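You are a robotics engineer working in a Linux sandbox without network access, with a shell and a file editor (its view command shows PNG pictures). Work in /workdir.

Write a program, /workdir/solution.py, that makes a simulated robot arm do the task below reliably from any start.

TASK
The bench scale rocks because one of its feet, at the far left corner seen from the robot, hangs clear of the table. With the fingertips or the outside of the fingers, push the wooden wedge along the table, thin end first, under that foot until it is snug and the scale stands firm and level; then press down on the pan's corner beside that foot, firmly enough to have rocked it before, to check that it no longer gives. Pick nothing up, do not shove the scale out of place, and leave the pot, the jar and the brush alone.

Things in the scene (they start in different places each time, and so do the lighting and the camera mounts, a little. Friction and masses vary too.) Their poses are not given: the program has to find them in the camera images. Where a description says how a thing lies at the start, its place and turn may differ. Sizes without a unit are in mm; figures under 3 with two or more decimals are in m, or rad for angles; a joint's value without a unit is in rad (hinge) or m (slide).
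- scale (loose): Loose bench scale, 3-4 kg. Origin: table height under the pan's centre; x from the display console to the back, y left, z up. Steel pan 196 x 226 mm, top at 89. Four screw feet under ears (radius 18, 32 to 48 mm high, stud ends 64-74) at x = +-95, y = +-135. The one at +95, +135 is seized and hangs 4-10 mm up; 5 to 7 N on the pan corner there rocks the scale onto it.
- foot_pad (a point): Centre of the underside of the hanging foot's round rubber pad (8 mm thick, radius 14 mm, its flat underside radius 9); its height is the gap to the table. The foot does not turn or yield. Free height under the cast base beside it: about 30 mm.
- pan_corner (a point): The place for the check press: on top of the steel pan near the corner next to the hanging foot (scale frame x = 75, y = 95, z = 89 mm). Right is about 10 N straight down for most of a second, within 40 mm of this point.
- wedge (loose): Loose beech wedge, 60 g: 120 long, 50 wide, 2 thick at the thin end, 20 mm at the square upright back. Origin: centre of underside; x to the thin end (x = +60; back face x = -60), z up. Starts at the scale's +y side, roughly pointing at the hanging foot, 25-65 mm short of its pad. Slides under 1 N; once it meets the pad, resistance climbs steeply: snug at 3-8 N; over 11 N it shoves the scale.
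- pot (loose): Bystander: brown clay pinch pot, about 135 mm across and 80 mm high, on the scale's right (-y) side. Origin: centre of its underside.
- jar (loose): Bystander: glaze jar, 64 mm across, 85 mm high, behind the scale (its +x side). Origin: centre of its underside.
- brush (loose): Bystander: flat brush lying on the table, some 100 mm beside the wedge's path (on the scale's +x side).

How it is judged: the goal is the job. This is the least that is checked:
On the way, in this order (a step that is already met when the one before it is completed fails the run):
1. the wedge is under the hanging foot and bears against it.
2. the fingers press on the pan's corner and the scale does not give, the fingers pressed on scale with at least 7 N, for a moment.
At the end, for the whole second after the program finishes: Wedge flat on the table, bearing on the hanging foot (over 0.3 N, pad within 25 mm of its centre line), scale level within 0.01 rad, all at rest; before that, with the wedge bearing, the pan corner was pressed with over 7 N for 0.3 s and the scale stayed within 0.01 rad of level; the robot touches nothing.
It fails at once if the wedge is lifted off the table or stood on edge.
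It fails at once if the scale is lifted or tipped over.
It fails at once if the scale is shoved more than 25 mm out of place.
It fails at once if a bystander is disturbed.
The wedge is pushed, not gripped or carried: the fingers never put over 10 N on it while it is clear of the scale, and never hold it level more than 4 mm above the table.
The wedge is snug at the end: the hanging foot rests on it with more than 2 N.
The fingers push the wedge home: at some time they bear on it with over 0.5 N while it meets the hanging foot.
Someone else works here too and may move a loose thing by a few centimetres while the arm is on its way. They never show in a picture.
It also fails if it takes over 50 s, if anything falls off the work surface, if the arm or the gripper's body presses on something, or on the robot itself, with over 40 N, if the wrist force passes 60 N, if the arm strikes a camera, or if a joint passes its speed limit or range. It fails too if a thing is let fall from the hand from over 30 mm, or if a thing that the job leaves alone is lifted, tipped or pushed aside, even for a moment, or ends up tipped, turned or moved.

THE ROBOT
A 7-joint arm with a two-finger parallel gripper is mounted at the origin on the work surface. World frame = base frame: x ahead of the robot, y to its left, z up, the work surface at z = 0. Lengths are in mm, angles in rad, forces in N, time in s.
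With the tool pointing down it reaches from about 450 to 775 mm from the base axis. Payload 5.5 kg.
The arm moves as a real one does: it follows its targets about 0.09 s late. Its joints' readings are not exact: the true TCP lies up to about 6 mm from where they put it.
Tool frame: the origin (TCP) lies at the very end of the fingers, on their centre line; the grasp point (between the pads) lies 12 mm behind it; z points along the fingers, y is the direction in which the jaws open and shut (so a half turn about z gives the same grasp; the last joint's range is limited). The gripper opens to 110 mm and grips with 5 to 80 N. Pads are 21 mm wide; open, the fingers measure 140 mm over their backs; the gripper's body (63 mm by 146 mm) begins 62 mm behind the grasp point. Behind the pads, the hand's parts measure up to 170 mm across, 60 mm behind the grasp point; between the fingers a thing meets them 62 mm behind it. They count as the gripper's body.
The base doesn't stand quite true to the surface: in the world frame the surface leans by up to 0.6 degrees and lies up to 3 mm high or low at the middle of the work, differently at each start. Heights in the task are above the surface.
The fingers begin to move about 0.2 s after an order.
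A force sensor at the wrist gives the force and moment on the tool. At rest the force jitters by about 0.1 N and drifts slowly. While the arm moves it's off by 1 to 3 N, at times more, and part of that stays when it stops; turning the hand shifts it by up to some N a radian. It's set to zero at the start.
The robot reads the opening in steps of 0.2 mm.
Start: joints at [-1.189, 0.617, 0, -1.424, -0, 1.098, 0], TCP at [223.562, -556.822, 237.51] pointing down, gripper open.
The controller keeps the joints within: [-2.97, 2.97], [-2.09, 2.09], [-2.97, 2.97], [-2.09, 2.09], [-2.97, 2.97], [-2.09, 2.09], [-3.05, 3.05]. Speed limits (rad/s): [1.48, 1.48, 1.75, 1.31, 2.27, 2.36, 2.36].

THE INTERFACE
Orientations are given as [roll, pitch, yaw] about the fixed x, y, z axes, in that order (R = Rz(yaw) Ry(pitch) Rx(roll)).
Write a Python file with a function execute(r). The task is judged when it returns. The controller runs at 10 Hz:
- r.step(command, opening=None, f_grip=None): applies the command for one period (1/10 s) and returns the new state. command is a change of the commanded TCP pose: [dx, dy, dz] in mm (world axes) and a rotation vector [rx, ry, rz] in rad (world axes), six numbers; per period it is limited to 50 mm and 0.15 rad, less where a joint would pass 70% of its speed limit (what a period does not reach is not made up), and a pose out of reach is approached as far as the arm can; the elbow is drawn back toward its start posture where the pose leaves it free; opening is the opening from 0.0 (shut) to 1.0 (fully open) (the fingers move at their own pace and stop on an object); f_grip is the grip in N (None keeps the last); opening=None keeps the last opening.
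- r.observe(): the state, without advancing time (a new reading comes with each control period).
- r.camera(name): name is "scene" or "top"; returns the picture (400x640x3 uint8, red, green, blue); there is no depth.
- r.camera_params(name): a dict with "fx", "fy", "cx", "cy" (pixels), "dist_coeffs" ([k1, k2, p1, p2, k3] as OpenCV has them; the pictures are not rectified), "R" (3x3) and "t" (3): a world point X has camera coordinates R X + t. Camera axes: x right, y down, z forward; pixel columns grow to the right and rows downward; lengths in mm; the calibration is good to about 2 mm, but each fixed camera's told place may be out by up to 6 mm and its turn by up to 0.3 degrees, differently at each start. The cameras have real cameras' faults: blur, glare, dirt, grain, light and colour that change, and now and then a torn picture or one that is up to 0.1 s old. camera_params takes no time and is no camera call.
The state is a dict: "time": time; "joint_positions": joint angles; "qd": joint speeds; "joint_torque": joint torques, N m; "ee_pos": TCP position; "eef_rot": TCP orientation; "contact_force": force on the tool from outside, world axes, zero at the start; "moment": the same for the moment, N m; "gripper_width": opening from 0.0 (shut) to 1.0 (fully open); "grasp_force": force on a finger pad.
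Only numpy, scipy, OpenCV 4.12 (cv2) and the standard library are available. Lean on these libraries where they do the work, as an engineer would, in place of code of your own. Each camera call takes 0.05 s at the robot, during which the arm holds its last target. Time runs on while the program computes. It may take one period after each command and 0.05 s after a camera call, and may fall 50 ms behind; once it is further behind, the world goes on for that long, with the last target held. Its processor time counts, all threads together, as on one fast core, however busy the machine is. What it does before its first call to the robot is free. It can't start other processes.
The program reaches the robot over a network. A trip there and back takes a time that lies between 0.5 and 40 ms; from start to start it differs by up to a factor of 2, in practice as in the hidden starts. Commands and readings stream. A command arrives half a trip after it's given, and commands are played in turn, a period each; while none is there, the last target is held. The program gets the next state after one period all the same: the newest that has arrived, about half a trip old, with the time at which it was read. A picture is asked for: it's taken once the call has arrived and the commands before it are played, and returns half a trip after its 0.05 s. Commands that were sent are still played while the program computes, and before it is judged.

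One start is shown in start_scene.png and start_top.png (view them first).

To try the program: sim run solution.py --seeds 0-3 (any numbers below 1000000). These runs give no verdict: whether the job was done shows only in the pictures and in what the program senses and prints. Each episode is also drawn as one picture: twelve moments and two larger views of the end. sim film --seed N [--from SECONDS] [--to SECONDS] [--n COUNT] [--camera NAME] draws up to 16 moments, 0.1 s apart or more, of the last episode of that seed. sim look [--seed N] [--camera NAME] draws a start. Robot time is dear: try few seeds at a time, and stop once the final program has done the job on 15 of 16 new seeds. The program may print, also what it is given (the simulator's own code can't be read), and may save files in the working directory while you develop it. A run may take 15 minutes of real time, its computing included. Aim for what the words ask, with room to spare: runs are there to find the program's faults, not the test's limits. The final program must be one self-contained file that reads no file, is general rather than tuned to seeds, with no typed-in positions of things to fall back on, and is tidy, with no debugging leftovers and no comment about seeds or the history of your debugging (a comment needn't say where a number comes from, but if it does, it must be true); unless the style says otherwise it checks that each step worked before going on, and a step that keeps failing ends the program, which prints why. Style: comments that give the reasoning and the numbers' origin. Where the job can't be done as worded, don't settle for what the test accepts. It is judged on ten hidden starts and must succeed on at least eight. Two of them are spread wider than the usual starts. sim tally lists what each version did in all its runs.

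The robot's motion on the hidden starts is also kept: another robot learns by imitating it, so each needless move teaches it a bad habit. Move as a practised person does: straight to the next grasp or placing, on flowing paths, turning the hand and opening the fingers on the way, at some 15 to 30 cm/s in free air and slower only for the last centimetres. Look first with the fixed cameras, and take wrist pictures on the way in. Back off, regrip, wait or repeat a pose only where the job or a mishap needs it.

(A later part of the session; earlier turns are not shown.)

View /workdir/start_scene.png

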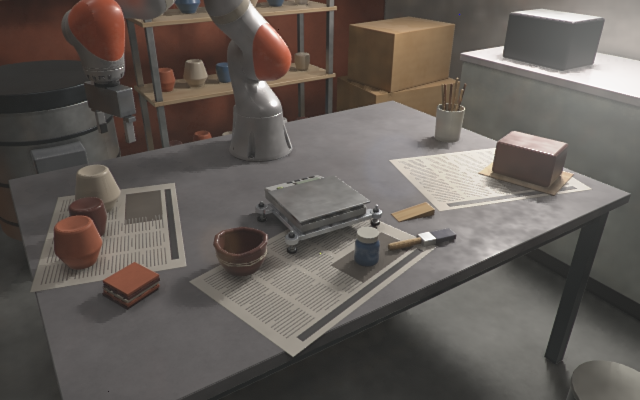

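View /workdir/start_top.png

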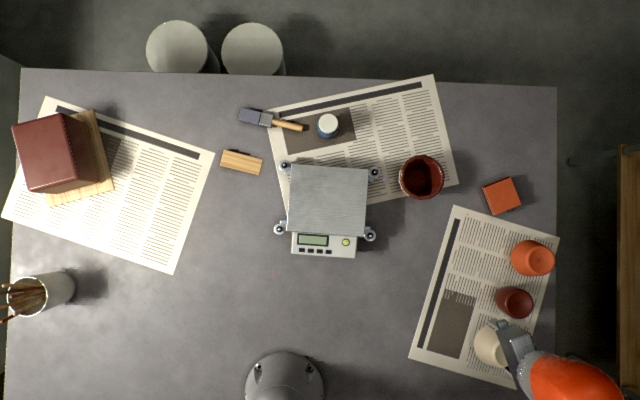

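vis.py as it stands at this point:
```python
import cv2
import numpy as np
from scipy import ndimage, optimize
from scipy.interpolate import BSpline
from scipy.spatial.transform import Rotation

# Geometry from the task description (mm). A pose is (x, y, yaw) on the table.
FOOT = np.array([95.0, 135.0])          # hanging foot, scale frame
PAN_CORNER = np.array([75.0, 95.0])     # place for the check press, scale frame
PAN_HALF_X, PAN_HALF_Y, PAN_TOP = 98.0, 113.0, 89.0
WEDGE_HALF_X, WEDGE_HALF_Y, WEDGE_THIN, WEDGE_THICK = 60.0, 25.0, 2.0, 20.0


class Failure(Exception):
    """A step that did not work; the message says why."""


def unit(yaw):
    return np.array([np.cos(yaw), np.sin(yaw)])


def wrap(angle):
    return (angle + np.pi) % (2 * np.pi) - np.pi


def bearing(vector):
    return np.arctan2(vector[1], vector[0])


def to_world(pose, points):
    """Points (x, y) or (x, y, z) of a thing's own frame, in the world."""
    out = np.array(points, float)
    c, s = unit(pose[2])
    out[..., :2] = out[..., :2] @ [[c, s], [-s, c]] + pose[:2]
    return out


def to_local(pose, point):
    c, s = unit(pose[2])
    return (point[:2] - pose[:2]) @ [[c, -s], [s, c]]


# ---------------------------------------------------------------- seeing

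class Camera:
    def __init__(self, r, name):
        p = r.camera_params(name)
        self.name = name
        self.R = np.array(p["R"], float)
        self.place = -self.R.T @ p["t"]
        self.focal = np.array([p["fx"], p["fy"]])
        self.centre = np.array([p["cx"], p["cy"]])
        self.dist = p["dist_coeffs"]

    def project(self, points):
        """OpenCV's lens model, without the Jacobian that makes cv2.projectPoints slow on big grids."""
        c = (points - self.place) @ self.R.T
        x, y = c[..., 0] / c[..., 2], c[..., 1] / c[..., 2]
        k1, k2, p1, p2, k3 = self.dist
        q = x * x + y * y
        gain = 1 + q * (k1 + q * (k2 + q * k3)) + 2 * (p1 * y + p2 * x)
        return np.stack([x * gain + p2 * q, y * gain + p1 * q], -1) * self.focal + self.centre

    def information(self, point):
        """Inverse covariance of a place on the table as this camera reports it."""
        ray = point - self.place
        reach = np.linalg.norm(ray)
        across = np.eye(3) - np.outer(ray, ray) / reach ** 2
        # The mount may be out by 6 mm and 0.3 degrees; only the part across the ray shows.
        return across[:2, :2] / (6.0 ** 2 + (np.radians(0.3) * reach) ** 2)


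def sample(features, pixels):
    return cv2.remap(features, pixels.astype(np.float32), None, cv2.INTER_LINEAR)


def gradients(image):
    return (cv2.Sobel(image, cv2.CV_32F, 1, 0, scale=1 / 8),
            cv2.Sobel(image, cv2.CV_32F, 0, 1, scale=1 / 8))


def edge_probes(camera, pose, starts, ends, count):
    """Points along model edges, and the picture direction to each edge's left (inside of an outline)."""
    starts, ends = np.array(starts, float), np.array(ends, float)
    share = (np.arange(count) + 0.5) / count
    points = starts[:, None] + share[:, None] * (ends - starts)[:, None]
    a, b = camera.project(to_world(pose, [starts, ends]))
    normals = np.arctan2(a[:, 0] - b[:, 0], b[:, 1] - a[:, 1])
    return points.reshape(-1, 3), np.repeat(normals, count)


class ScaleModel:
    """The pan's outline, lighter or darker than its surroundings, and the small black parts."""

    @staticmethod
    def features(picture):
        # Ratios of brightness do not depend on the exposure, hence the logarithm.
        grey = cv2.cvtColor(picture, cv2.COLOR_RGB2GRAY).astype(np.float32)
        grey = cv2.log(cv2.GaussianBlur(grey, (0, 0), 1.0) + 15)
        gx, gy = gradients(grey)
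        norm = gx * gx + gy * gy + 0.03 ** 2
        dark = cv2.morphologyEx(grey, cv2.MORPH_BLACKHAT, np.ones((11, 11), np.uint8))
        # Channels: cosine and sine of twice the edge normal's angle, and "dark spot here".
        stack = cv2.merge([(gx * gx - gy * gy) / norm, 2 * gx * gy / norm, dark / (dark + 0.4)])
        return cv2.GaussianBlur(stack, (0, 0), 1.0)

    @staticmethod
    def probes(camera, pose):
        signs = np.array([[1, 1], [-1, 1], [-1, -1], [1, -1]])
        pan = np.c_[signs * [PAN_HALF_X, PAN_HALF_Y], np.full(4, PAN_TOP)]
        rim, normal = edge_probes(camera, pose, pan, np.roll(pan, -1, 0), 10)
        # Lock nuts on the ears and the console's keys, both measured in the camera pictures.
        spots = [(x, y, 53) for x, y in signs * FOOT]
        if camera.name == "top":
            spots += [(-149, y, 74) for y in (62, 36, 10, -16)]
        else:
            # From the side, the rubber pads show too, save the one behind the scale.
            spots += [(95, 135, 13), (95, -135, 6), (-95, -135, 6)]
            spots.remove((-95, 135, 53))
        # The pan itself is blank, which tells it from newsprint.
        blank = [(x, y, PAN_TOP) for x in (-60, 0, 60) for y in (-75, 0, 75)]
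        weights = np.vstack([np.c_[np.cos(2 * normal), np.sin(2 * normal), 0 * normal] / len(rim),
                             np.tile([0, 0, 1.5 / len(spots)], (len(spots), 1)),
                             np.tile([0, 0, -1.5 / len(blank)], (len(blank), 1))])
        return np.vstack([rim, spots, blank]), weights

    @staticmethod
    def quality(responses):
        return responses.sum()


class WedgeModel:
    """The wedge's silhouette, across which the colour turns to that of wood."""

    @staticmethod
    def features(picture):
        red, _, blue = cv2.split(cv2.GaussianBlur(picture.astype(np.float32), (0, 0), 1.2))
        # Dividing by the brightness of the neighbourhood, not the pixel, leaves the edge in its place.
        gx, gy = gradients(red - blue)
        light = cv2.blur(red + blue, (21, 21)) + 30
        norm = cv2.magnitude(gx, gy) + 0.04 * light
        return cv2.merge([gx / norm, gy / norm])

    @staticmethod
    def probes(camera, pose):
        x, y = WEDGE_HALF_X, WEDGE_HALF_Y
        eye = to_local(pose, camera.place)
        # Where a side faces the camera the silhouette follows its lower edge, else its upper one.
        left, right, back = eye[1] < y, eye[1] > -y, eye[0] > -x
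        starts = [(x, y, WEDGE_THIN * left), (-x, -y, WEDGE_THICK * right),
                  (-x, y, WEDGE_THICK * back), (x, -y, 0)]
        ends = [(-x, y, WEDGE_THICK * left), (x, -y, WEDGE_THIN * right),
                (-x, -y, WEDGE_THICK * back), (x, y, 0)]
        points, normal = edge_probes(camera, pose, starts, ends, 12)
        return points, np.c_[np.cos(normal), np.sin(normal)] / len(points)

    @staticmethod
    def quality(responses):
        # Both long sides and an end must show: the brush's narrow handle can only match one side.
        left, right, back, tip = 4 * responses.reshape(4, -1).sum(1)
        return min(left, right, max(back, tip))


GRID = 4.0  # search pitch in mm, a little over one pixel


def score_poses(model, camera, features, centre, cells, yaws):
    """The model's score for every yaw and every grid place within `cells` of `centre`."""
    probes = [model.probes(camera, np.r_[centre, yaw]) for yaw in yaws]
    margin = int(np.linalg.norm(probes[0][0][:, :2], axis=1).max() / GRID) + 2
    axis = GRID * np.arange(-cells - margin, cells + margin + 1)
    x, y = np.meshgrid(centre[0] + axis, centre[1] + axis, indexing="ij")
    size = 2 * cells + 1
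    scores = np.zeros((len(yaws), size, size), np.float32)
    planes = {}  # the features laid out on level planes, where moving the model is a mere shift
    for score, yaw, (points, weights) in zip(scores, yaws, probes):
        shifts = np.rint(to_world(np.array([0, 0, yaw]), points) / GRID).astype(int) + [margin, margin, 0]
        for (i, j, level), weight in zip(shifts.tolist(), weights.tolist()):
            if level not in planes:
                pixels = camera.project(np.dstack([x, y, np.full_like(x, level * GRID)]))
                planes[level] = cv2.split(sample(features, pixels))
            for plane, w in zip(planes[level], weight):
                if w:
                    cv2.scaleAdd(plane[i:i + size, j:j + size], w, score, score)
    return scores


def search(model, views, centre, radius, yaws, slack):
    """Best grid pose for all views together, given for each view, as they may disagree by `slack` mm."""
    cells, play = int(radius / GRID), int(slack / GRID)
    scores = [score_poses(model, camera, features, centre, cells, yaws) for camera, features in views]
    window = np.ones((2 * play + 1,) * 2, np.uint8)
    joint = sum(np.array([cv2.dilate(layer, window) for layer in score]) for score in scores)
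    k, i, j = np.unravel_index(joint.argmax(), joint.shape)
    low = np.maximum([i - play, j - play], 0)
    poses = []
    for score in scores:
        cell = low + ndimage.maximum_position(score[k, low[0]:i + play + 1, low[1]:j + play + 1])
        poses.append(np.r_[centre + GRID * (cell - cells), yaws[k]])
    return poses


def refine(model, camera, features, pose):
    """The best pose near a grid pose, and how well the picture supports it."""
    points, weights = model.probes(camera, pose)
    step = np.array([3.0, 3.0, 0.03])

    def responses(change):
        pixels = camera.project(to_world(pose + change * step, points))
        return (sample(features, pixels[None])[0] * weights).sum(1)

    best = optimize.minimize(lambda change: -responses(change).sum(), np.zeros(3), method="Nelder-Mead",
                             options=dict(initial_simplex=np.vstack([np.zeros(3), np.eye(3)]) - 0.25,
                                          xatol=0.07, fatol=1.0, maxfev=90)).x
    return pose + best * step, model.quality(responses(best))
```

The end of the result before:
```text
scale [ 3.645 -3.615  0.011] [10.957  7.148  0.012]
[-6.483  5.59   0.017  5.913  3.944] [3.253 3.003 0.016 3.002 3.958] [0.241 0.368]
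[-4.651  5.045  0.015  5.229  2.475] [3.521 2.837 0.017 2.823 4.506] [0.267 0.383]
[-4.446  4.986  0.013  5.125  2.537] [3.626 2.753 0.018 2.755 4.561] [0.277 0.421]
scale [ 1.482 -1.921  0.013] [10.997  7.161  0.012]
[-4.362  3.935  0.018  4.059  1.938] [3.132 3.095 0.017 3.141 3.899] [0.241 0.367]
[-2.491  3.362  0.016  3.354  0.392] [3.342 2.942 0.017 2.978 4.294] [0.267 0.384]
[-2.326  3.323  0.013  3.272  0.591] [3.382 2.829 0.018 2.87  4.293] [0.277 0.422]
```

```bash
cd /workdir; python3 - <<'E'
s=open('vis.py').read()
s=s.replace("(95, 135, 13), (95, -135, 6), (-95, -135, 6)","(95, 135, 11), (95, -135, 4), (-95, -135, 4)")
s=s.replace("np.full(4, PAN_TOP)]","np.full(4, PAN_TOP - 2)]  # the rim, just under the top")
a=s.index("        red, _, blue =");b=s.index("        return cv2.merge([gx / norm")
s=s[:a]+'''        # Red against blue, as a share of the brightness, is alike on the lit top and the shaded side.
        red, _, blue = cv2.split(picture.astype(np.float32))
        gx, gy = gradients(cv2.GaussianBlur((red - blue) / (red + blue + 10), (0, 0), 1.0))
        norm = cv2.magnitude(gx, gy) + 0.04
'''+s[b:]
s+='''

class Eyes:
    """Keeps the poses of the scale and the wedge up to date from both fixed cameras."""

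    def __init__(self, r):
        self.r = r
        self.cameras = [Camera(r, "top"), Camera(r, "scene")]
        self.scale = self.wedge = None

    @property
    def foot(self):
        return to_world(self.scale, FOOT)

    def look(self, wedge_guess=None):
        """Find both things; a glared or torn picture is simply taken again."""
        for _ in range(6):
            pictures = [self.r.camera(camera.name) for camera in self.cameras]
            if not self.find_scale(pictures):
                missing = "scale"
            elif not self.find_wedge(pictures, wedge_guess):
                missing = "wedge"
            else:
                return
        raise Failure(f"the {missing} cannot be made out in either camera")

    def fit(self, model, pictures, *region):
        views = [(camera, model.features(picture)) for camera, picture in zip(self.cameras, pictures)]
        fits = [refine(model, *view, pose) for view, pose in zip(views, search(model, views, *region))]
        return np.array([pose for pose, _ in fits]), np.array([quality for _, quality in fits])

    def find_scale(self, pictures):
        if self.scale is None:
            # Anywhere in front of the arm, turned so that the hanging foot is the far left one.
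            region = np.array([575.0, 0.0]), 400, np.arange(-0.8, 0.81, 0.05), 20
        else:
            region = self.scale[:2], 70, self.scale[2] + np.arange(-0.25, 0.26, 0.05), 4
        poses, quality = self.fit(ScaleModel, pictures, *region)
        seen = quality > 0.75
        if self.scale is not None:
            if seen.any():
                self.scale = np.average(poses, axis=0, weights=seen * TRUST)
            return seen.any()
        if seen.all():
            self.align_cameras(poses)
        return seen.all()

    def align_cameras(self, poses):
        """Shift both cameras so that they agree on the scale's most likely place.

        From then on either camera alone gives the wedge's place relative to the foot.
        """
        info = [camera.information(np.r_[pose[:2], PAN_TOP]) for camera, pose in zip(self.cameras, poses)]
        place = np.linalg.solve(sum(info), sum(i @ pose[:2] for i, pose in zip(info, poses)))
        for camera, pose in zip(self.cameras, poses):
            camera.place[:2] += place - pose[:2]
        self.scale = np.r_[place, np.average(poses[:, 2], weights=TRUST)]

    def find_wedge(self, pictures, guess):
        if guess is None:
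            # On the scale's +y side, its centre some 120 mm from the foot and roughly facing it.
            region = (to_world(self.scale, FOOT + [0, 120]), 110,
                      self.scale[2] - np.pi / 2 + np.arange(-0.84, 0.85, 0.07), 4)
        else:
            region = guess[:2], 70, guess[2] + np.arange(-0.49, 0.5, 0.07), 4
        poses, quality = self.fit(WedgeModel, pictures, *region)
        weights = np.maximum(quality - 0.18, 0) * TRUST
        if weights.any():
            self.wedge = np.average(poses, axis=0, weights=weights)
        return weights.any()
TRUST=np.array([3.,1.])
'''
open('vis.py','w').write(s)
E
cat > exp_tail.py <<'E'

def execute(r):
    cv2.setNumThreads(1)
    np.set_printoptions(precision=2,suppress=True,linewidth=200)
    s=r.observe(); cmd=np.r_[s['ee_pos'],s['eef_rot'][2]-np.pi]
    def step(t,log=''):
        nonlocal cmd,s
        d=t-cmd; s=r.step([*d[:3],0,0,d[3]],opening=0.18); cmd=t.copy()
        if log: print(log,'%.2f'%s['time'],cmd,s['ee_pos']-cmd[:3],s['contact_force'],s['moment'])
    def go(t,n,log=''):
        a=cmd.copy()
        for u in np.linspace(0,1,n+1)[1:]: step(a+(t-a)*(3*u*u-2*u**3),log)
    def look(g=None):
        e.look(g); print('look %.2f'%r.observe()['time'],e.scale,e.wedge,to_local(e.wedge,e.foot))
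    e=Eyes(r); look()
    go(np.r_[560,-150,200,cmd[3]],22); look()
    go(np.r_[to_world(e.wedge,[-90,0]),150,e.wedge[2]],22,'fly'); look()
    go(np.r_[to_world(e.wedge,[-90,0]),45,e.wedge[2]],8,'fly'); look()
    go(np.r_[to_world(e.wedge,[-90,0]),12,e.wedge[2]],5,'down')
    for _ in range(3): step(cmd,'rest')
    f0=s['contact_force'].copy()
    while s['contact_force'][2]-f0[2]<3 and cmd[2]>-12: step(cmd+[0,0,-1,0],'touch')
    go(np.r_[cmd[:2],s['ee_pos'][2]+6,cmd[3]],3,'up'); look()
    f=to_local(e.wedge,e.foot)-[20,0]; sg=np.sign(f[1]);R=100
    d=np.array([f[0],abs(f[1])-R]); turn=bearing(d)+np.arcsin(R/np.linalg.norm(d)); print('turn',turn*sg)
    w=e.wedge.copy()
    go(np.r_[to_world(w,[-70,0]),cmd[2],w[2]],5,'app')
    for a in np.linspace(0,turn,int(turn*R/4)+2)[1:]:
        p=np.r_[to_world(w,[20+R*np.sin(a),sg*R*(1-np.cos(a))]),w[2]+sg*a]
        step(np.r_[to_world(p,[-90,0]),cmd[2],p[2]],'arc')
    step(cmd,'rest');step(cmd,'rest');look(); print(to_local(e.wedge,cmd))
    f0=s['contact_force'].copy();u=np.r_[unit(cmd[3]),0,0]
    for _ in range(100):
        step(cmd+u,'push')
        if (f0-s['contact_force'])@u[:3]>5:break
    for _ in range(6):step(cmd,'hold')
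    look(); print(to_local(e.wedge,cmd))
    for n in('top','scene'):cv2.imwrite(f'pics/e_{n}.png',r.camera(n)[...,::-1])
    go(cmd-10*u,3,'back');go(cmd+[0,0,120,0],8)
    go(np.r_[to_world(e.scale,PAN_CORNER-5),120,cmd[3]],10);go(cmd-[0,0,20,0],4);step(cmd);step(cmd)
    f0=s['contact_force'].copy()
    while s['contact_force'][2]-f0[2]<6 and cmd[2]>70: step(cmd+[0,0,-.5,0],'press')
    for _ in range(6):step(cmd,'hold')
    go(cmd+[0,0,40,0],5,'up');look(e.wedge)
E
cat vis.py exp_tail.py > exp.py; sim run exp.py --seeds 13
```

```text
seed 13: ran (24.83 s, 0.12 s of it while the program computed)
  peaks (forces smoothed over 0.04 s; joint_speed as a share of its limit): {'wrist_N': 26.76, 'joint_speed': 0.42}
  printed:
    look 0.24 [543.24 -56.65   0.05] [609.88 218.58  -1.69] [132.46  38.06]
    look 2.58 [544.59 -56.79   0.05] [609.94 218.58  -1.69] [131.96  37.96]
    fly 2.67 [ 560.36 -147.25  199.7    -1.19] [-0.31 -2.28  0.23] [ 0.05 -0.88  0.24] [-0.06 -0.01 -0.01]
    fly 2.77 [ 561.41 -139.33  198.84   -1.2 ] [-0.92 -6.99  0.75] [ 0.2  -0.68  0.5 ] [-0.08  0.02  0.01]
    fly 2.88 [ 563.07 -126.77  197.46   -1.21] [ -1.52 -11.72   1.26] [-0.2  -1.2   0.43] [-0.09  0.01  0.01]
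    fly 2.98 [ 565.27 -110.09  195.64   -1.23] [ -2.03 -15.97   1.73] [ 0.4  -0.96 -0.18] [-0.06  0.01  0.02]
    fly 3.08 [567.95 -89.79 193.43  -1.25] [ -2.47 -19.72   2.14] [-0.33 -1.16 -0.66] [-0.07  0.02  0.  ]
    fly 3.17 [571.03 -66.39 190.87  -1.28] [ -2.83 -22.93   2.5 ] [-0.4  -0.46 -0.21] [-0.06  0.01 -0.  ]
    fly 3.27 [574.46 -40.41 188.04  -1.31] [ -3.13 -25.65   2.8 ] [-0.66 -0.73  1.09] [-0.05 -0.    0.  ]
    fly 3.38 [578.16 -12.37 184.97  -1.34] [ -3.37 -27.85   3.04] [ 0.1   0.12 -1.15] [-0.03  0.    0.02]
    fly 3.48 [582.07  17.22 181.74  -1.37] [ -3.54 -29.53   3.23] [-1.09  2.1   0.06] [-0.02  0.   -0.01]
    fly 3.58 [586.11  47.84 178.4   -1.4 ] [ -3.68 -30.7    3.37] [ 0.58  1.03 -0.66] [-0.02 -0.    0.02]
    fly 3.67 [590.22  78.98 175.    -1.44] [ -3.72 -31.33   3.44] [ 0.54 -0.33 -0.27] [-0.   -0.01  0.01]
    fly 3.77 [594.33 110.12 171.6   -1.47] [ -3.73 -31.45   3.42] [-0.45  2.23  0.6 ] [-0.01  0.01  0.02]
    fly 3.88 [598.37 140.74 168.26  -1.51] [ -3.66 -31.04   3.42] [-0.34  0.48 -1.65] [ 0.01 -0.01  0.01]
    fly 3.98 [602.28 170.34 165.03  -1.54] [ -3.55 -30.1    3.32] [ 0.12 -0.43  1.39] [ 0.01 -0.01  0.01]
    fly 4.08 [605.98 198.38 161.96  -1.57] [ -3.38 -28.63   3.17] [-0.92  0.57 -1.04] [ 0.01 -0.    0.01]
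    fly 4.17 [609.4  224.36 159.13  -1.6 ] [ -3.17 -26.64   2.95] [ 1.23  1.67 -1.72] [-0.   -0.01  0.02]
    fly 4.28 [612.49 247.75 156.57  -1.62] [ -2.89 -24.12   2.67] [-1.26  0.03 -0.43] [ 0.04 -0.01  0.02]
    fly 4.38 [615.17 268.05 154.36  -1.64] [ -2.56 -21.08   2.33] [-0.23  0.91 -0.01] [ 0.06 -0.02  0.02]
    fly 4.47 [617.37 284.74 152.54  -1.66] [ -2.18 -17.52   1.92] [ 0.17  0.32 -0.22] [0.04 0.01 0.  ]
    fly 4.58 [619.03 297.3  151.16  -1.68] [ -1.7  -13.44   1.54] [0.53 0.59 0.9 ] [ 0.06 -0.01  0.01]
    fly 4.67 [620.08 305.21 150.3   -1.68] [-1.2  -8.87  0.95] [ 0.52  1.84 -0.04] [0.05 0.   0.02]
    fly 4.78 [620.44 307.97 150.    -1.69] [-0.6  -3.77  0.37] [ 0.3   1.67 -0.24] [ 0.07 -0.    0.02]
    look 4.92 [543.25 -56.68   0.05] [609.33 218.54  -1.69] [132.37  38.76]
    fly 5.02 [620.42 307.96 145.49  -1.69] [0.07 0.03 3.69] [0.37 0.52 0.96] [ 0.01 -0.01  0.  ]
    fly 5.12 [620.38 307.96 133.59  -1.69] [ 0.23  0.07 10.55] [0.7  0.55 1.44] [-0.01 -0.01  0.02]
    fly 5.22 [620.32 307.95 116.78  -1.69] [ 0.28  0.12 15.92] [0.73 0.9  1.05] [ 0.01 -0.01  0.01]
    fly 5.32 [620.25 307.93  97.5   -1.69] [ 0.25  0.1  18.81] [0.95 0.86 1.45] [-0.01  0.    0.  ]
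    fly 5.42 [620.18 307.92  78.22  -1.69] [ 0.21  0.08 19.35] [ 0.14  0.62 -0.7 ] [ 0.02 -0.    0.  ]
    fly 5.52 [620.13 307.91  61.41  -1.69] [ 0.13  0.05 17.37] [0.65 0.66 0.39] [-0.01 -0.01  0.01]
    fly 5.62 [620.08 307.9   49.51  -1.69] [ 0.03  0.   12.98] [-0.13  1.6  -0.44] [-0.01  0.01  0.01]
    fly 5.72 [620.07 307.9   45.    -1.69] [-0.16 -0.08  5.95] [ 0.54  0.53 -1.95] [-0.02  0.02  0.03]
    look 5.85 [543.19 -56.73   0.05] [609.89 218.35  -1.7 ] [132.08  38.89]
    down 5.95 [620.18 307.87  41.57  -1.69] [-0.06  0.02  2.84] [0.19 1.   1.53] [-0.01 -0.01  0.02]
    down 6.05 [620.45 307.81  33.38  -1.69] [-0.1   0.13  7.32] [0.93 0.62 2.11] [-0.01  0.02  0.  ]
    down 6.15 [620.77 307.74  23.62  -1.69] [-0.19  0.13  9.48] [1.41 1.02 0.64] [-0.02 -0.01  0.01]
    down 6.25 [621.04 307.67  15.43  -1.7 ] [-0.26  0.08  8.5 ] [0.9  0.75 0.26] [-0.01 -0.02  0.02]
    down 6.35 [621.15 307.65  12.    -1.7 ] [-0.25 -0.01  4.34] [ 0.6   0.52 -1.06] [-0.   -0.01  0.01]
    rest 6.45 [621.15 307.65  12.    -1.7 ] [-0.17 -0.04  0.68] [ 0.9   0.58 -0.44] [-0.02 -0.01  0.03]
    rest 6.55 [621.15 307.65  12.    -1.7 ] [-0.08  0.    0.04] [ 0.98  0.66 -0.1 ] [-0.01  0.01  0.01]
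    rest 6.65 [621.15 307.65  12.    -1.7 ] [-0.02 -0.   -0.  ] [0.89 0.72 0.06] [-0.01 -0.01  0.03]
    touch 6.75 [621.15 307.65  11.    -1.7 ] [0.01 0.01 0.82] [0.6  0.63 0.4 ] [-0.    0.01  0.01]
    touch 6.85 [621.15 307.65  10.    -1.7 ] [0.01 0.01 0.99] [0.36 0.46 0.08] [-0.01  0.    0.01]
    touch 6.95 [621.15 307.65   9.    -1.7 ] [-0.  0.  1.] [0.18 1.04 0.  ] [-0.   -0.01  0.02]
    touch 7.05 [621.15 307.65   8.    -1.7 ] [-0.    0.01  1.01] [ 0.88 -0.02  0.35] [-0.02 -0.01  0.03]
    touch 7.15 [621.15 307.65   7.    -1.7 ] [-0.01  0.01  1.  ] [0.9  1.01 0.29] [-0.01 -0.01  0.01]
    touch 7.25 [621.15 307.65   6.    -1.7 ] [-0.    0.    1.01] [0.19 0.82 0.54] [-0.03 -0.01  0.02]
    touch 7.35 [621.15 307.65   5.    -1.7 ] [-0.01  0.01  1.01] [0.53 0.52 0.28] [-0.03  0.01  0.01]
    touch 7.45 [621.15 307.65   4.    -1.7 ] [-0.    0.    1.01] [0.45 0.71 0.43] [-0.02 -0.01  0.02]
    touch 7.55 [621.15 307.65   3.    -1.7 ] [-0.01  0.    1.  ] [0.71 0.61 0.65] [-0.    0.02  0.01]
    touch 7.65 [621.15 307.65   2.    -1.7 ] [-0.   -0.    1.01] [0.66 0.81 0.49] [-0.02  0.02  0.01]
    touch 7.75 [621.15 307.65   1.    -1.7 ] [ 0. -0.  1.] [0.76 0.61 0.66] [-0.02  0.    0.01]
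    touch 7.85 [621.15 307.65   0.    -1.7 ] [-0.01 -0.    1.  ] [0.45 0.94 0.26] [-0.01  0.01  0.02]
    touch 7.95 [621.15 307.65  -1.    -1.7 ] [ 0.01 -0.01  1.28] [-4.72 -2.49 19.58] [-0.63  1.51  0.08]
    up 8.05 [621.15 307.65   0.89  -1.7 ] [ 0.04 -0.03 -0.56] [-5.16 -2.87 16.98] [-0.67  1.43  0.08]
    up 8.15 [621.15 307.65   4.39  -1.7 ] [-0.03 -0.03 -3.07] [ 0.5   1.03 -0.25] [-0.01  0.02  0.02]
    up 8.25 [621.15 307.65   6.28  -1.7 ] [ 0.    0.   -2.17] [0.4  0.74 0.01] [-0.01  0.    0.02]
    look 8.38 [543.21 -56.37   0.05] [609.38 218.25  -1.71] [130.92  40.75]
    turn 0.4287758434611847
    app 8.48 [620.93 305.56   6.28  -1.7 ] [ 0.19  1.74 -0.01] [ 0.62  1.24 -0.15] [ 0.01 -0.    0.05]
    app 8.58 [620.4  300.58   6.28  -1.7 ] [ 0.39  4.44 -0.04] [ 0.72  1.68 -0.29] [ 0.03 -0.01  0.01]
    app 8.68 [619.77 294.65   6.28  -1.7 ] [ 0.58  5.77 -0.01] [1.01 1.28 0.49] [ 0.01 -0.01  0.01]
    app 8.78 [619.24 289.67   6.28  -1.71] [ 0.55  5.16 -0.01] [0.41 1.36 0.28] [-0.02 -0.01  0.01]
    app 8.88 [619.02 287.58   6.28  -1.71] [ 0.32  2.62 -0.  ] [0.02 0.13 0.13] [-0.06  0.    0.  ]
    arc 8.98 [615.07 284.13   6.28  -1.67] [3.27 3.27 0.01] [ 0.29  1.12 -0.11] [-0.   -0.04  0.02]
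    arc 9.08 [611.27 280.52   6.28  -1.63] [ 3.78  3.56 -0.03] [0.29 0.95 0.4 ] [ 0.01 -0.01 -0.01]
    arc 9.18 [607.6  276.77   6.28  -1.59] [ 3.72  3.73 -0.02] [0.28 1.3  0.18] [ 0.02 -0.    0.02]
    arc 9.28 [604.09 272.88   6.28  -1.55] [ 3.59  3.88 -0.  ] [-0.14  0.52 -0.1 ] [ 0.03 -0.02  0.04]
    arc 9.38 [600.73 268.85   6.28  -1.51] [ 3.44  4.02 -0.  ] [-0.24  1.21  0.27] [ 0.04 -0.01  0.02]
    arc 9.48 [597.53 264.7    6.28  -1.47] [3.28 4.16 0.01] [0.25 0.76 0.31] [ 0.02 -0.02  0.02]
    arc 9.58 [594.49 260.42   6.28  -1.44] [3.11 4.28 0.  ] [-0.13  1.22  0.77] [ 0.02 -0.02  0.01]
    arc 9.68 [591.63 256.03   6.28  -1.4 ] [2.95 4.4  0.01] [0.59 0.87 0.85] [ 0.02 -0.01  0.02]
    arc 9.78 [588.93 251.53   6.28  -1.36] [2.77 4.51 0.01] [0.37 1.13 1.32] [ 0.04 -0.01  0.01]
    arc 9.88 [586.41 246.93   6.28  -1.32] [2.59 4.62 0.01] [0.55 1.01 0.6 ] [0.02 0.01 0.02]
    arc 9.98 [584.08 242.24   6.28  -1.28] [2.41 4.71 0.01] [0.32 0.73 0.57] [ 0.02 -0.01 -0.  ]
    rest 10.08 [584.08 242.24   6.28  -1.28] [ 0.49  0.84 -0.  ] [-0.01 -0.66  0.4 ] [-0.03  0.03  0.01]
    rest 10.18 [584.08 242.24   6.28  -1.28] [0.07 0.12 0.02] [ 0.25  0.72 -0.18] [ 0.04 -0.01  0.01]
    look 10.32 [543.03 -56.96   0.04] [609.   180.71  -1.25] [100.86  -8.9 ]
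    [-66.23  -4.5 ]
    push 10.42 [584.37 241.28   6.28  -1.28] [-0.24  0.82  0.01] [0.2  0.81 0.25] [0.05 0.02 0.01]
    push 10.52 [584.65 240.32   6.28  -1.28] [-0.29  0.96  0.  ] [0.32 0.42 0.77] [0.03 0.   0.01]
    push 10.62 [584.94 239.36   6.28  -1.28] [-0.29  0.95  0.  ] [0.23 0.18 0.16] [0.03 0.   0.03]
    push 10.72 [585.23 238.4    6.28  -1.28] [-0.29  0.98  0.01] [ 0.67  0.66 -0.26] [0.02 0.01 0.01]
    push 10.82 [585.51 237.45   6.28  -1.28] [-0.3   0.98 -0.  ] [ 0.32  0.81 -0.26] [0.02 0.01 0.02]
    push 10.92 [585.8  236.49   6.28  -1.28] [-0.3   0.97 -0.01] [0.56 0.54 0.5 ] [0.03 0.01 0.02]
    push 11.02 [586.09 235.53   6.28  -1.28] [-0.3   0.97 -0.01] [ 0.3   0.75 -0.29] [0.03 0.01 0.01]
    push 11.12 [586.37 234.57   6.28  -1.28] [-0.3   0.97 -0.01] [ 0.14  0.52 -0.12] [0.02 0.01 0.01]
    push 11.22 [586.66 233.61   6.28  -1.28] [-0.3   0.98 -0.  ] [0.54 0.7  0.09] [0.02 0.   0.03]
    push 11.32 [586.95 232.66   6.28  -1.28] [-0.3   0.97 -0.01] [0.37 0.69 0.01] [0.02 0.01 0.01]
    push 11.42 [587.23 231.7    6.28  -1.28] [-0.3   0.98 -0.01] [0.54 0.22 0.1 ] [ 0.02 -0.01  0.  ]
    push 11.52 [587.52 230.74   6.28  -1.28] [-0.3   0.97 -0.01] [ 0.06  0.54 -0.13] [ 0.01 -0.    0.01]
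    push 11.62 [587.81 229.78   6.28  -1.28] [-0.3   0.98 -0.  ] [ 0.09  0.48 -0.26] [ 0.03 -0.01  0.01]
    push 11.72 [588.09 228.82   6.28  -1.28] [-0.3   0.97 -0.01] [0.24 0.61 0.14] [0.02 0.   0.01]
    push 11.82 [588.38 227.87   6.28  -1.28] [-0.3   0.97 -0.01] [ 0.32  0.18 -0.21] [ 0.02 -0.    0.01]
    push 11.92 [588.67 226.91   6.28  -1.28] [-0.29  0.97 -0.  ] [ 0.54  0.31 -0.15] [0.02 0.01 0.01]
    push 12.02 [588.95 225.95   6.28  -1.28] [-0.3   0.97 -0.01] [ 0.18  0.58 -0.29] [0.03 0.02 0.02]
    push 12.12 [589.24 224.99   6.28  -1.28] [-0.3   0.97 -0.01] [ 0.69  0.61 -0.04] [0.02 0.02 0.  ]
    push 12.22 [589.52 224.03   6.28  -1.28] [-0.3   0.97 -0.01] [0.11 0.77 0.03] [ 0.01  0.01 -0.  ]
    push 12.32 [589.81 223.08   6.28  -1.28] [-0.3   0.97 -0.01] [0.07 0.68 0.03] [0.01 0.02 0.  ]
    push 12.42 [590.1  222.12   6.28  -1.28] [-0.3   0.97 -0.  ] [0.09 0.86 0.22] [0.02 0.01 0.03]
    push 12.52 [590.38 221.16   6.28  -1.28] [-0.3   0.97 -0.01] [ 0.35  0.57 -0.08] [0.02 0.   0.02]
    push 12.62 [590.67 220.2    6.28  -1.28] [-0.3   0.98 -0.01] [ 0.5   0.48 -0.22] [0.02 0.   0.03]
    push 12.72 [590.96 219.24   6.28  -1.28] [-0.29  0.97 -0.01] [ 0.33  0.62 -0.2 ] [ 0.01 -0.02  0.02]
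    push 12.82 [591.24 218.29   6.28  -1.28] [-0.3   0.97 -0.  ] [0.19 0.5  0.03] [0.01 0.02 0.01]
    push 12.92 [591.53 217.33   6.28  -1.28] [-0.3   0.98 -0.  ] [0.2  0.68 0.27] [0.01 0.01 0.01]
    push 13.02 [591.82 216.37   6.28  -1.28] [-0.3   0.97 -0.01] [0.15 0.46 0.38] [-0.    0.01  0.02]
    push 13.12 [592.1  215.41   6.28  -1.28] [-0.31  0.98 -0.01] [0.37 0.17 0.09] [0.   0.01 0.01]
    push 13.22 [592.39 214.45   6.28  -1.28] [-0.3   0.98 -0.01] [-0.13  0.08 -0.04] [ 0.01 -0.   -0.01]
    push 13.32 [592.68 213.5    6.28  -1.28] [-0.3   0.98 -0.01] [0.11 0.4  0.12] [ 0.02 -0.02  0.02]
    push 13.42 [592.96 212.54   6.28  -1.28] [-0.31  0.98 -0.01] [ 0.13  0.19 -0.68] [0.01 0.01 0.01]
    push 13.52 [593.25 211.58   6.28  -1.28] [-0.3   0.97 -0.01] [ 0.26  0.29 -0.28] [0.01 0.02 0.03]
    push 13.62 [593.54 210.62   6.28  -1.28] [-0.3   0.97 -0.01] [ 0.24  0.1  -0.5 ] [-0.01 -0.02  0.01]
    push 13.72 [593.82 209.66   6.28  -1.28] [-0.3   0.97 -0.01] [0.23 0.34 0.41] [-0.   -0.01  0.01]
    push 13.82 [594.11 208.71   6.28  -1.28] [-0.3   0.98 -0.01] [ 0.22  0.19 -0.  ] [ 0.01 -0.    0.01]
    push 13.92 [594.4  207.75   6.28  -1.28] [-0.3   0.97 -0.01] [0.09 0.58 0.04] [0.02 0.02 0.02]
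    push 14.02 [594.68 206.79   6.28  -1.28] [-0.3   0.97 -0.01] [0.35 0.54 0.03] [0.01 0.01 0.  ]
    push 14.12 [594.97 205.83   6.28  -1.28] [-0.3   0.98 -0.  ] [0.17 0.32 0.07] [ 0.01 -0.02  0.02]
    push 14.22 [595.26 204.87   6.28  -1.28] [-0.3   0.97 -0.01] [ 0.31  0.46 -0.53] [0.01 0.01 0.  ]
    push 14.32 [595.54 203.92   6.28  -1.28] [-0.3   0.97 -0.01] [ 0.09  0.58 -0.74] [0.03 0.01 0.01]
    push 14.42 [595.83 202.96   6.28  -1.28] [-0.3   0.97 -0.  ] [ 0.55  0.44 -0.5 ] [0.01 0.02 0.02]
    push 14.52 [596.12 202.     6.28  -1.28] [-0.3   0.98 -0.01] [ 0.65  0.71 -0.51] [0.03 0.01 0.02]
    push 14.62 [596.4  201.04   6.28  -1.28] [-0.3   0.98 -0.01] [ 0.88  0.32 -0.68] [0.02 0.01 0.01]
    push 14.72 [596.69 200.08   6.28  -1.28] [-0.3   0.98 -0.01] [ 0.37  0.4  -0.59] [ 0.01 -0.01  0.03]
    push 14.82 [596.98 199.13   6.28  -1.28] [-0.3   0.98 -0.  ] [ 0.21  0.21 -0.14] [0.01 0.01 0.02]
    push 14.92 [597.26 198.17   6.28  -1.28] [-0.3   0.97 -0.  ] [ 0.11  0.42 -0.14] [0.03 0.01 0.02]
    push 15.02 [597.55 197.21   6.28  -1.28] [-0.3   0.96 -0.01] [ 0.53  0.34 -0.18] [0.03 0.01 0.01]
    push 15.12 [597.84 196.25   6.28  -1.28] [-0.3   0.97 -0.01] [ 0.23  0.35 -0.15] [0.01 0.   0.01]
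    push 15.22 [598.12 195.29   6.28  -1.28] [-0.3   0.97 -0.01] [ 0.3   0.39 -0.01] [ 0.02  0.01 -0.  ]
    push 15.32 [598.41 194.33   6.28  -1.28] [-0.3   0.98 -0.  ] [ 0.31  0.44 -0.03] [0.02 0.01 0.03]
    push 15.42 [598.7  193.38   6.28  -1.28] [-0.3   0.97 -0.01] [0.39 0.92 0.1 ] [ 0.03 -0.    0.02]
    push 15.52 [598.98 192.42   6.28  -1.28] [-0.3   0.97 -0.01] [0.18 0.92 0.02] [0.02 0.01 0.02]
    push 15.62 [599.27 191.46   6.28  -1.28] [-0.3   0.98 -0.  ] [ 0.25  0.2  -0.19] [ 0.04 -0.01  0.01]
    push 15.72 [599.56 190.5    6.28  -1.28] [-0.3   0.97 -0.01] [ 0.47  0.72 -0.38] [0.03 0.   0.01]
    push 15.82 [599.84 189.54   6.28  -1.28] [-0.29  0.98 -0.  ] [0.47 0.31 0.13] [0.02 0.   0.02]
    push 15.92 [600.13 188.59   6.28  -1.28] [-0.3   0.98 -0.01] [ 0.17  0.7  -0.19] [0.04 0.01 0.01]
    push 16.02 [600.42 187.63   6.28  -1.28] [-0.31  1.02 -0.01] [ 0.18  1.62 -0.11] [0.19 0.06 0.  ]
    push 16.12 [600.7  186.67   6.28  -1.28] [-0.34  1.12 -0.01] [-0.52  2.68  0.08] [0.5  0.14 0.01]
    push 16.22 [600.99 185.71   6.28  -1.28] [-0.39  1.28 -0.01] [-1.1   4.85 -0.63] [0.91 0.26 0.01]
    push 16.32 [601.28 184.75   6.28  -1.28] [-0.44  1.48 -0.01] [-1.15  6.8  -0.84] [1.22 0.27 0.06]
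    hold 16.42 [601.28 184.75   6.28  -1.28] [-0.14  0.72  0.  ] [-0.28  6.18 -1.29] [1.19 0.11 0.15]
    hold 16.52 [601.28 184.75   6.28  -1.28] [-0.08  0.57  0.01] [ 0.14  6.83 -1.24] [1.24 0.08 0.15]
    hold 16.62 [601.28 184.75   6.28  -1.28] [-0.08  0.61  0.01] [-0.14  6.81 -1.17] [1.24 0.1  0.14]
    hold 16.72 [601.28 184.75   6.28  -1.28] [-0.07  0.57  0.01] [ 0.02  6.84 -0.87] [1.24 0.08 0.16]
    hold 16.82 [601.28 184.75   6.28  -1.28] [-0.07  0.54  0.01] [ 0.25  6.46 -1.01] [1.2  0.11 0.13]
    hold 16.92 [601.28 184.75   6.28  -1.28] [-0.07  0.54  0.  ] [ 0.17  6.33 -0.99] [1.2  0.09 0.14]
    look 17.06 [543.29 -57.2    0.04] [628.32 124.13  -1.31] [42.7  -6.16]
    [-65.5 -10.8]
    back 17.29 [600.53 187.24   6.28  -1.28] [ 0.56 -1.74 -0.01] [ 0.66 -0.06  0.28] [-0.06 -0.02  0.02]
    back 17.39 [599.15 191.85   6.28  -1.28] [ 1.26 -4.24 -0.01] [ 0.79 -0.25 -0.04] [-0.07 -0.   -0.  ]
    back 17.49 [598.41 194.33   6.28  -1.28] [ 0.86 -2.85  0.  ] [ 0.3   0.59 -0.01] [ 0.01  0.   -0.01]
    press 19.99 [609.88  35.35  99.5   -1.28] [-0.01  0.01  0.41] [0.53 0.27 0.46] [-0.02  0.01  0.01]
    press 20.09 [609.88  35.35  99.    -1.28] [-0.    0.01  0.49] [0.17 0.07 0.4 ] [-0.03  0.01  0.03]
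    press 20.19 [609.88  35.35  98.5   -1.28] [-0.01  0.01  0.5 ] [ 0.27 -0.15  0.33] [-0.02 -0.01  0.01]
    press 20.29 [609.88  35.35  98.    -1.28] [-0.    0.01  0.5 ] [ 0.37  0.31 -0.07] [ 0.01 -0.01  0.03]
    press 20.39 [609.88  35.35  97.5   -1.28] [-0.   0.   0.5] [ 0.29  0.12 -0.06] [-0.03  0.01  0.02]
    press 20.49 [609.88  35.35  97.    -1.28] [-0.01  0.01  0.5 ] [0.9  0.1  0.41] [-0.02  0.01  0.02]
    press 20.59 [609.88  35.35  96.5   -1.28] [-0.   0.   0.5] [ 0.55  0.12 -0.12] [-0.   -0.    0.02]
    press 20.69 [609.88  35.35  96.    -1.28] [-0.   0.   0.5] [0.37 0.02 0.24] [ 0.   -0.01  0.01]
    press 20.79 [609.88  35.35  95.5   -1.28] [-0.01  0.01  0.5 ] [ 0.27 -0.09 -0.08] [-0.02 -0.01  0.02]
    press 20.89 [609.88  35.35  95.    -1.28] [-0.  -0.   0.5] [0.35 0.05 0.06] [ 0.01 -0.03  0.01]
    press 20.99 [609.88  35.35  94.5   -1.28] [-0.01 -0.    0.5 ] [0.48 0.3  0.07] [0.01 0.01 0.03]
    press 21.09 [609.88  35.35  94.    -1.28] [-0.   0.   0.5] [ 0.4  -0.14  0.11] [-0.02  0.01  0.01]
    press 21.19 [609.88  35.35  93.5   -1.28] [-0.01 -0.    0.5 ] [0.44 0.03 0.26] [-0.02 -0.01 -0.01]
    press 21.29 [609.88  35.35  93.    -1.28] [-0.01  0.    0.5 ] [0.63 0.62 0.01] [-0.01  0.    0.02]
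    press 21.39 [609.88  35.35  92.5   -1.28] [-0.  -0.   0.5] [0.34 0.13 0.64] [-0.02 -0.    0.02]
    press 21.49 [609.88  35.35  92.    -1.28] [-0.01  0.01  0.5 ] [0.55 0.04 0.04] [-0.01 -0.01  0.01]
    press 21.59 [609.88  35.35  91.5   -1.28] [-0.   0.   0.5] [ 0.4   0.32 -0.07] [-0.01 -0.01 -0.01]
    press 21.69 [609.88  35.35  91.    -1.28] [-0.01 -0.    0.5 ] [0.25 0.05 0.29] [-0.02 -0.02  0.01]
    press 21.79 [609.88  35.35  90.5   -1.28] [-0.01 -0.    0.5 ] [0.38 0.21 0.18] [-0.04  0.   -0.01]
    press 21.89 [609.88  35.35  90.    -1.28] [-0.01 -0.    0.5 ] [0.66 0.02 0.41] [-0.   -0.01  0.01]
    press 21.99 [609.88  35.35  89.5   -1.28] [-0.01  0.    0.5 ] [0.53 0.35 0.45] [-0.03 -0.01  0.01]
    press 22.09 [609.88  35.35  89.    -1.28] [-0.01  0.    0.5 ] [0.47 0.3  0.43] [ 0.  0. -0.]
    press 22.19 [609.88  35.35  88.5   -1.28] [-0.01  0.    0.5 ] [0.86 0.04 0.26] [-0.01 -0.    0.02]
    press 22.29 [609.88  35.35  88.    -1.28] [0.02 0.01 0.58] [-1.32  0.28  9.13] [-0.04  0.54  0.  ]
    hold 22.39 [609.88  35.35  88.    -1.28] [0.05 0.02 0.49] [-3.94  0.29 17.2 ] [-0.09  1.19 -0.  ]
    hold 22.49 [609.88  35.35  88.    -1.28] [0.06 0.02 0.48] [-4.24  0.12 17.77] [-0.08  1.26 -0.01]
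    hold 22.59 [609.88  35.35  88.    -1.28] [0.07 0.01 0.49] [-4.16  0.07 17.62] [-0.09  1.26  0.  ]
    hold 22.69 [609.88  35.35  88.    -1.28] [0.06 0.02 0.48] [-4.05  0.15 17.82] [-0.08  1.27  0.01]
    hold 22.79 [609.88  35.35  88.    -1.28] [0.07 0.02 0.49] [-4.12  0.05 17.81] [-0.09  1.27  0.01]
    hold 22.89 [609.88  35.35  88.    -1.28] [0.06 0.01 0.48] [-4.23  0.2  17.75] [-0.1   1.26 -0.  ]
    up 22.99 [609.88  35.35  92.16  -1.28] [-0.01  0.   -3.14] [ 0.65  0.58 -1.32] [-0.01  0.01  0.02]
    up 23.09 [609.88  35.35 102.08  -1.28] [-0.15 -0.   -8.82] [ 0.67  0.88 -1.61] [0.   0.02 0.  ]
    up 23.19 [609.88  35.35 113.92  -1.28] [ -0.08  -0.   -11.45] [ 0.64  0.36 -1.01] [0.   0.01 0.01]
    up 23.29 [609.88  35.35 123.84  -1.28] [  0.04   0.   -10.31] [-0.39 -0.45  0.1 ] [-0.01 -0.01  0.02]
    up 23.39 [609.88  35.35 128.    -1.28] [ 0.14  0.01 -5.29] [ 0.52  0.6  -0.04] [ 0.01 -0.    0.02]
    look 23.52 [543.27 -57.18   0.03] [626.59 126.64  -1.27] [45.92 -6.72]
seed 13 drawn, picture: /workdir/pics/film_21_13.png
1 run
```

View /workdir/pics/film_21_13.png

```bash
cd /workdir; python3 -c "
import cv2,numpy as np
a=cv2.imread('pics/e_top.png')[100:280,150:410];b=cv2.imread('pics/e_scene.png')[120:280,240:500]
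cv2.imwrite('pics/a.png',cv2.resize(np.vstack([a,b]),None,fx=5,fy=5,interpolation=cv2.INTER_CUBIC))"
```

View /workdir/pics/a.png

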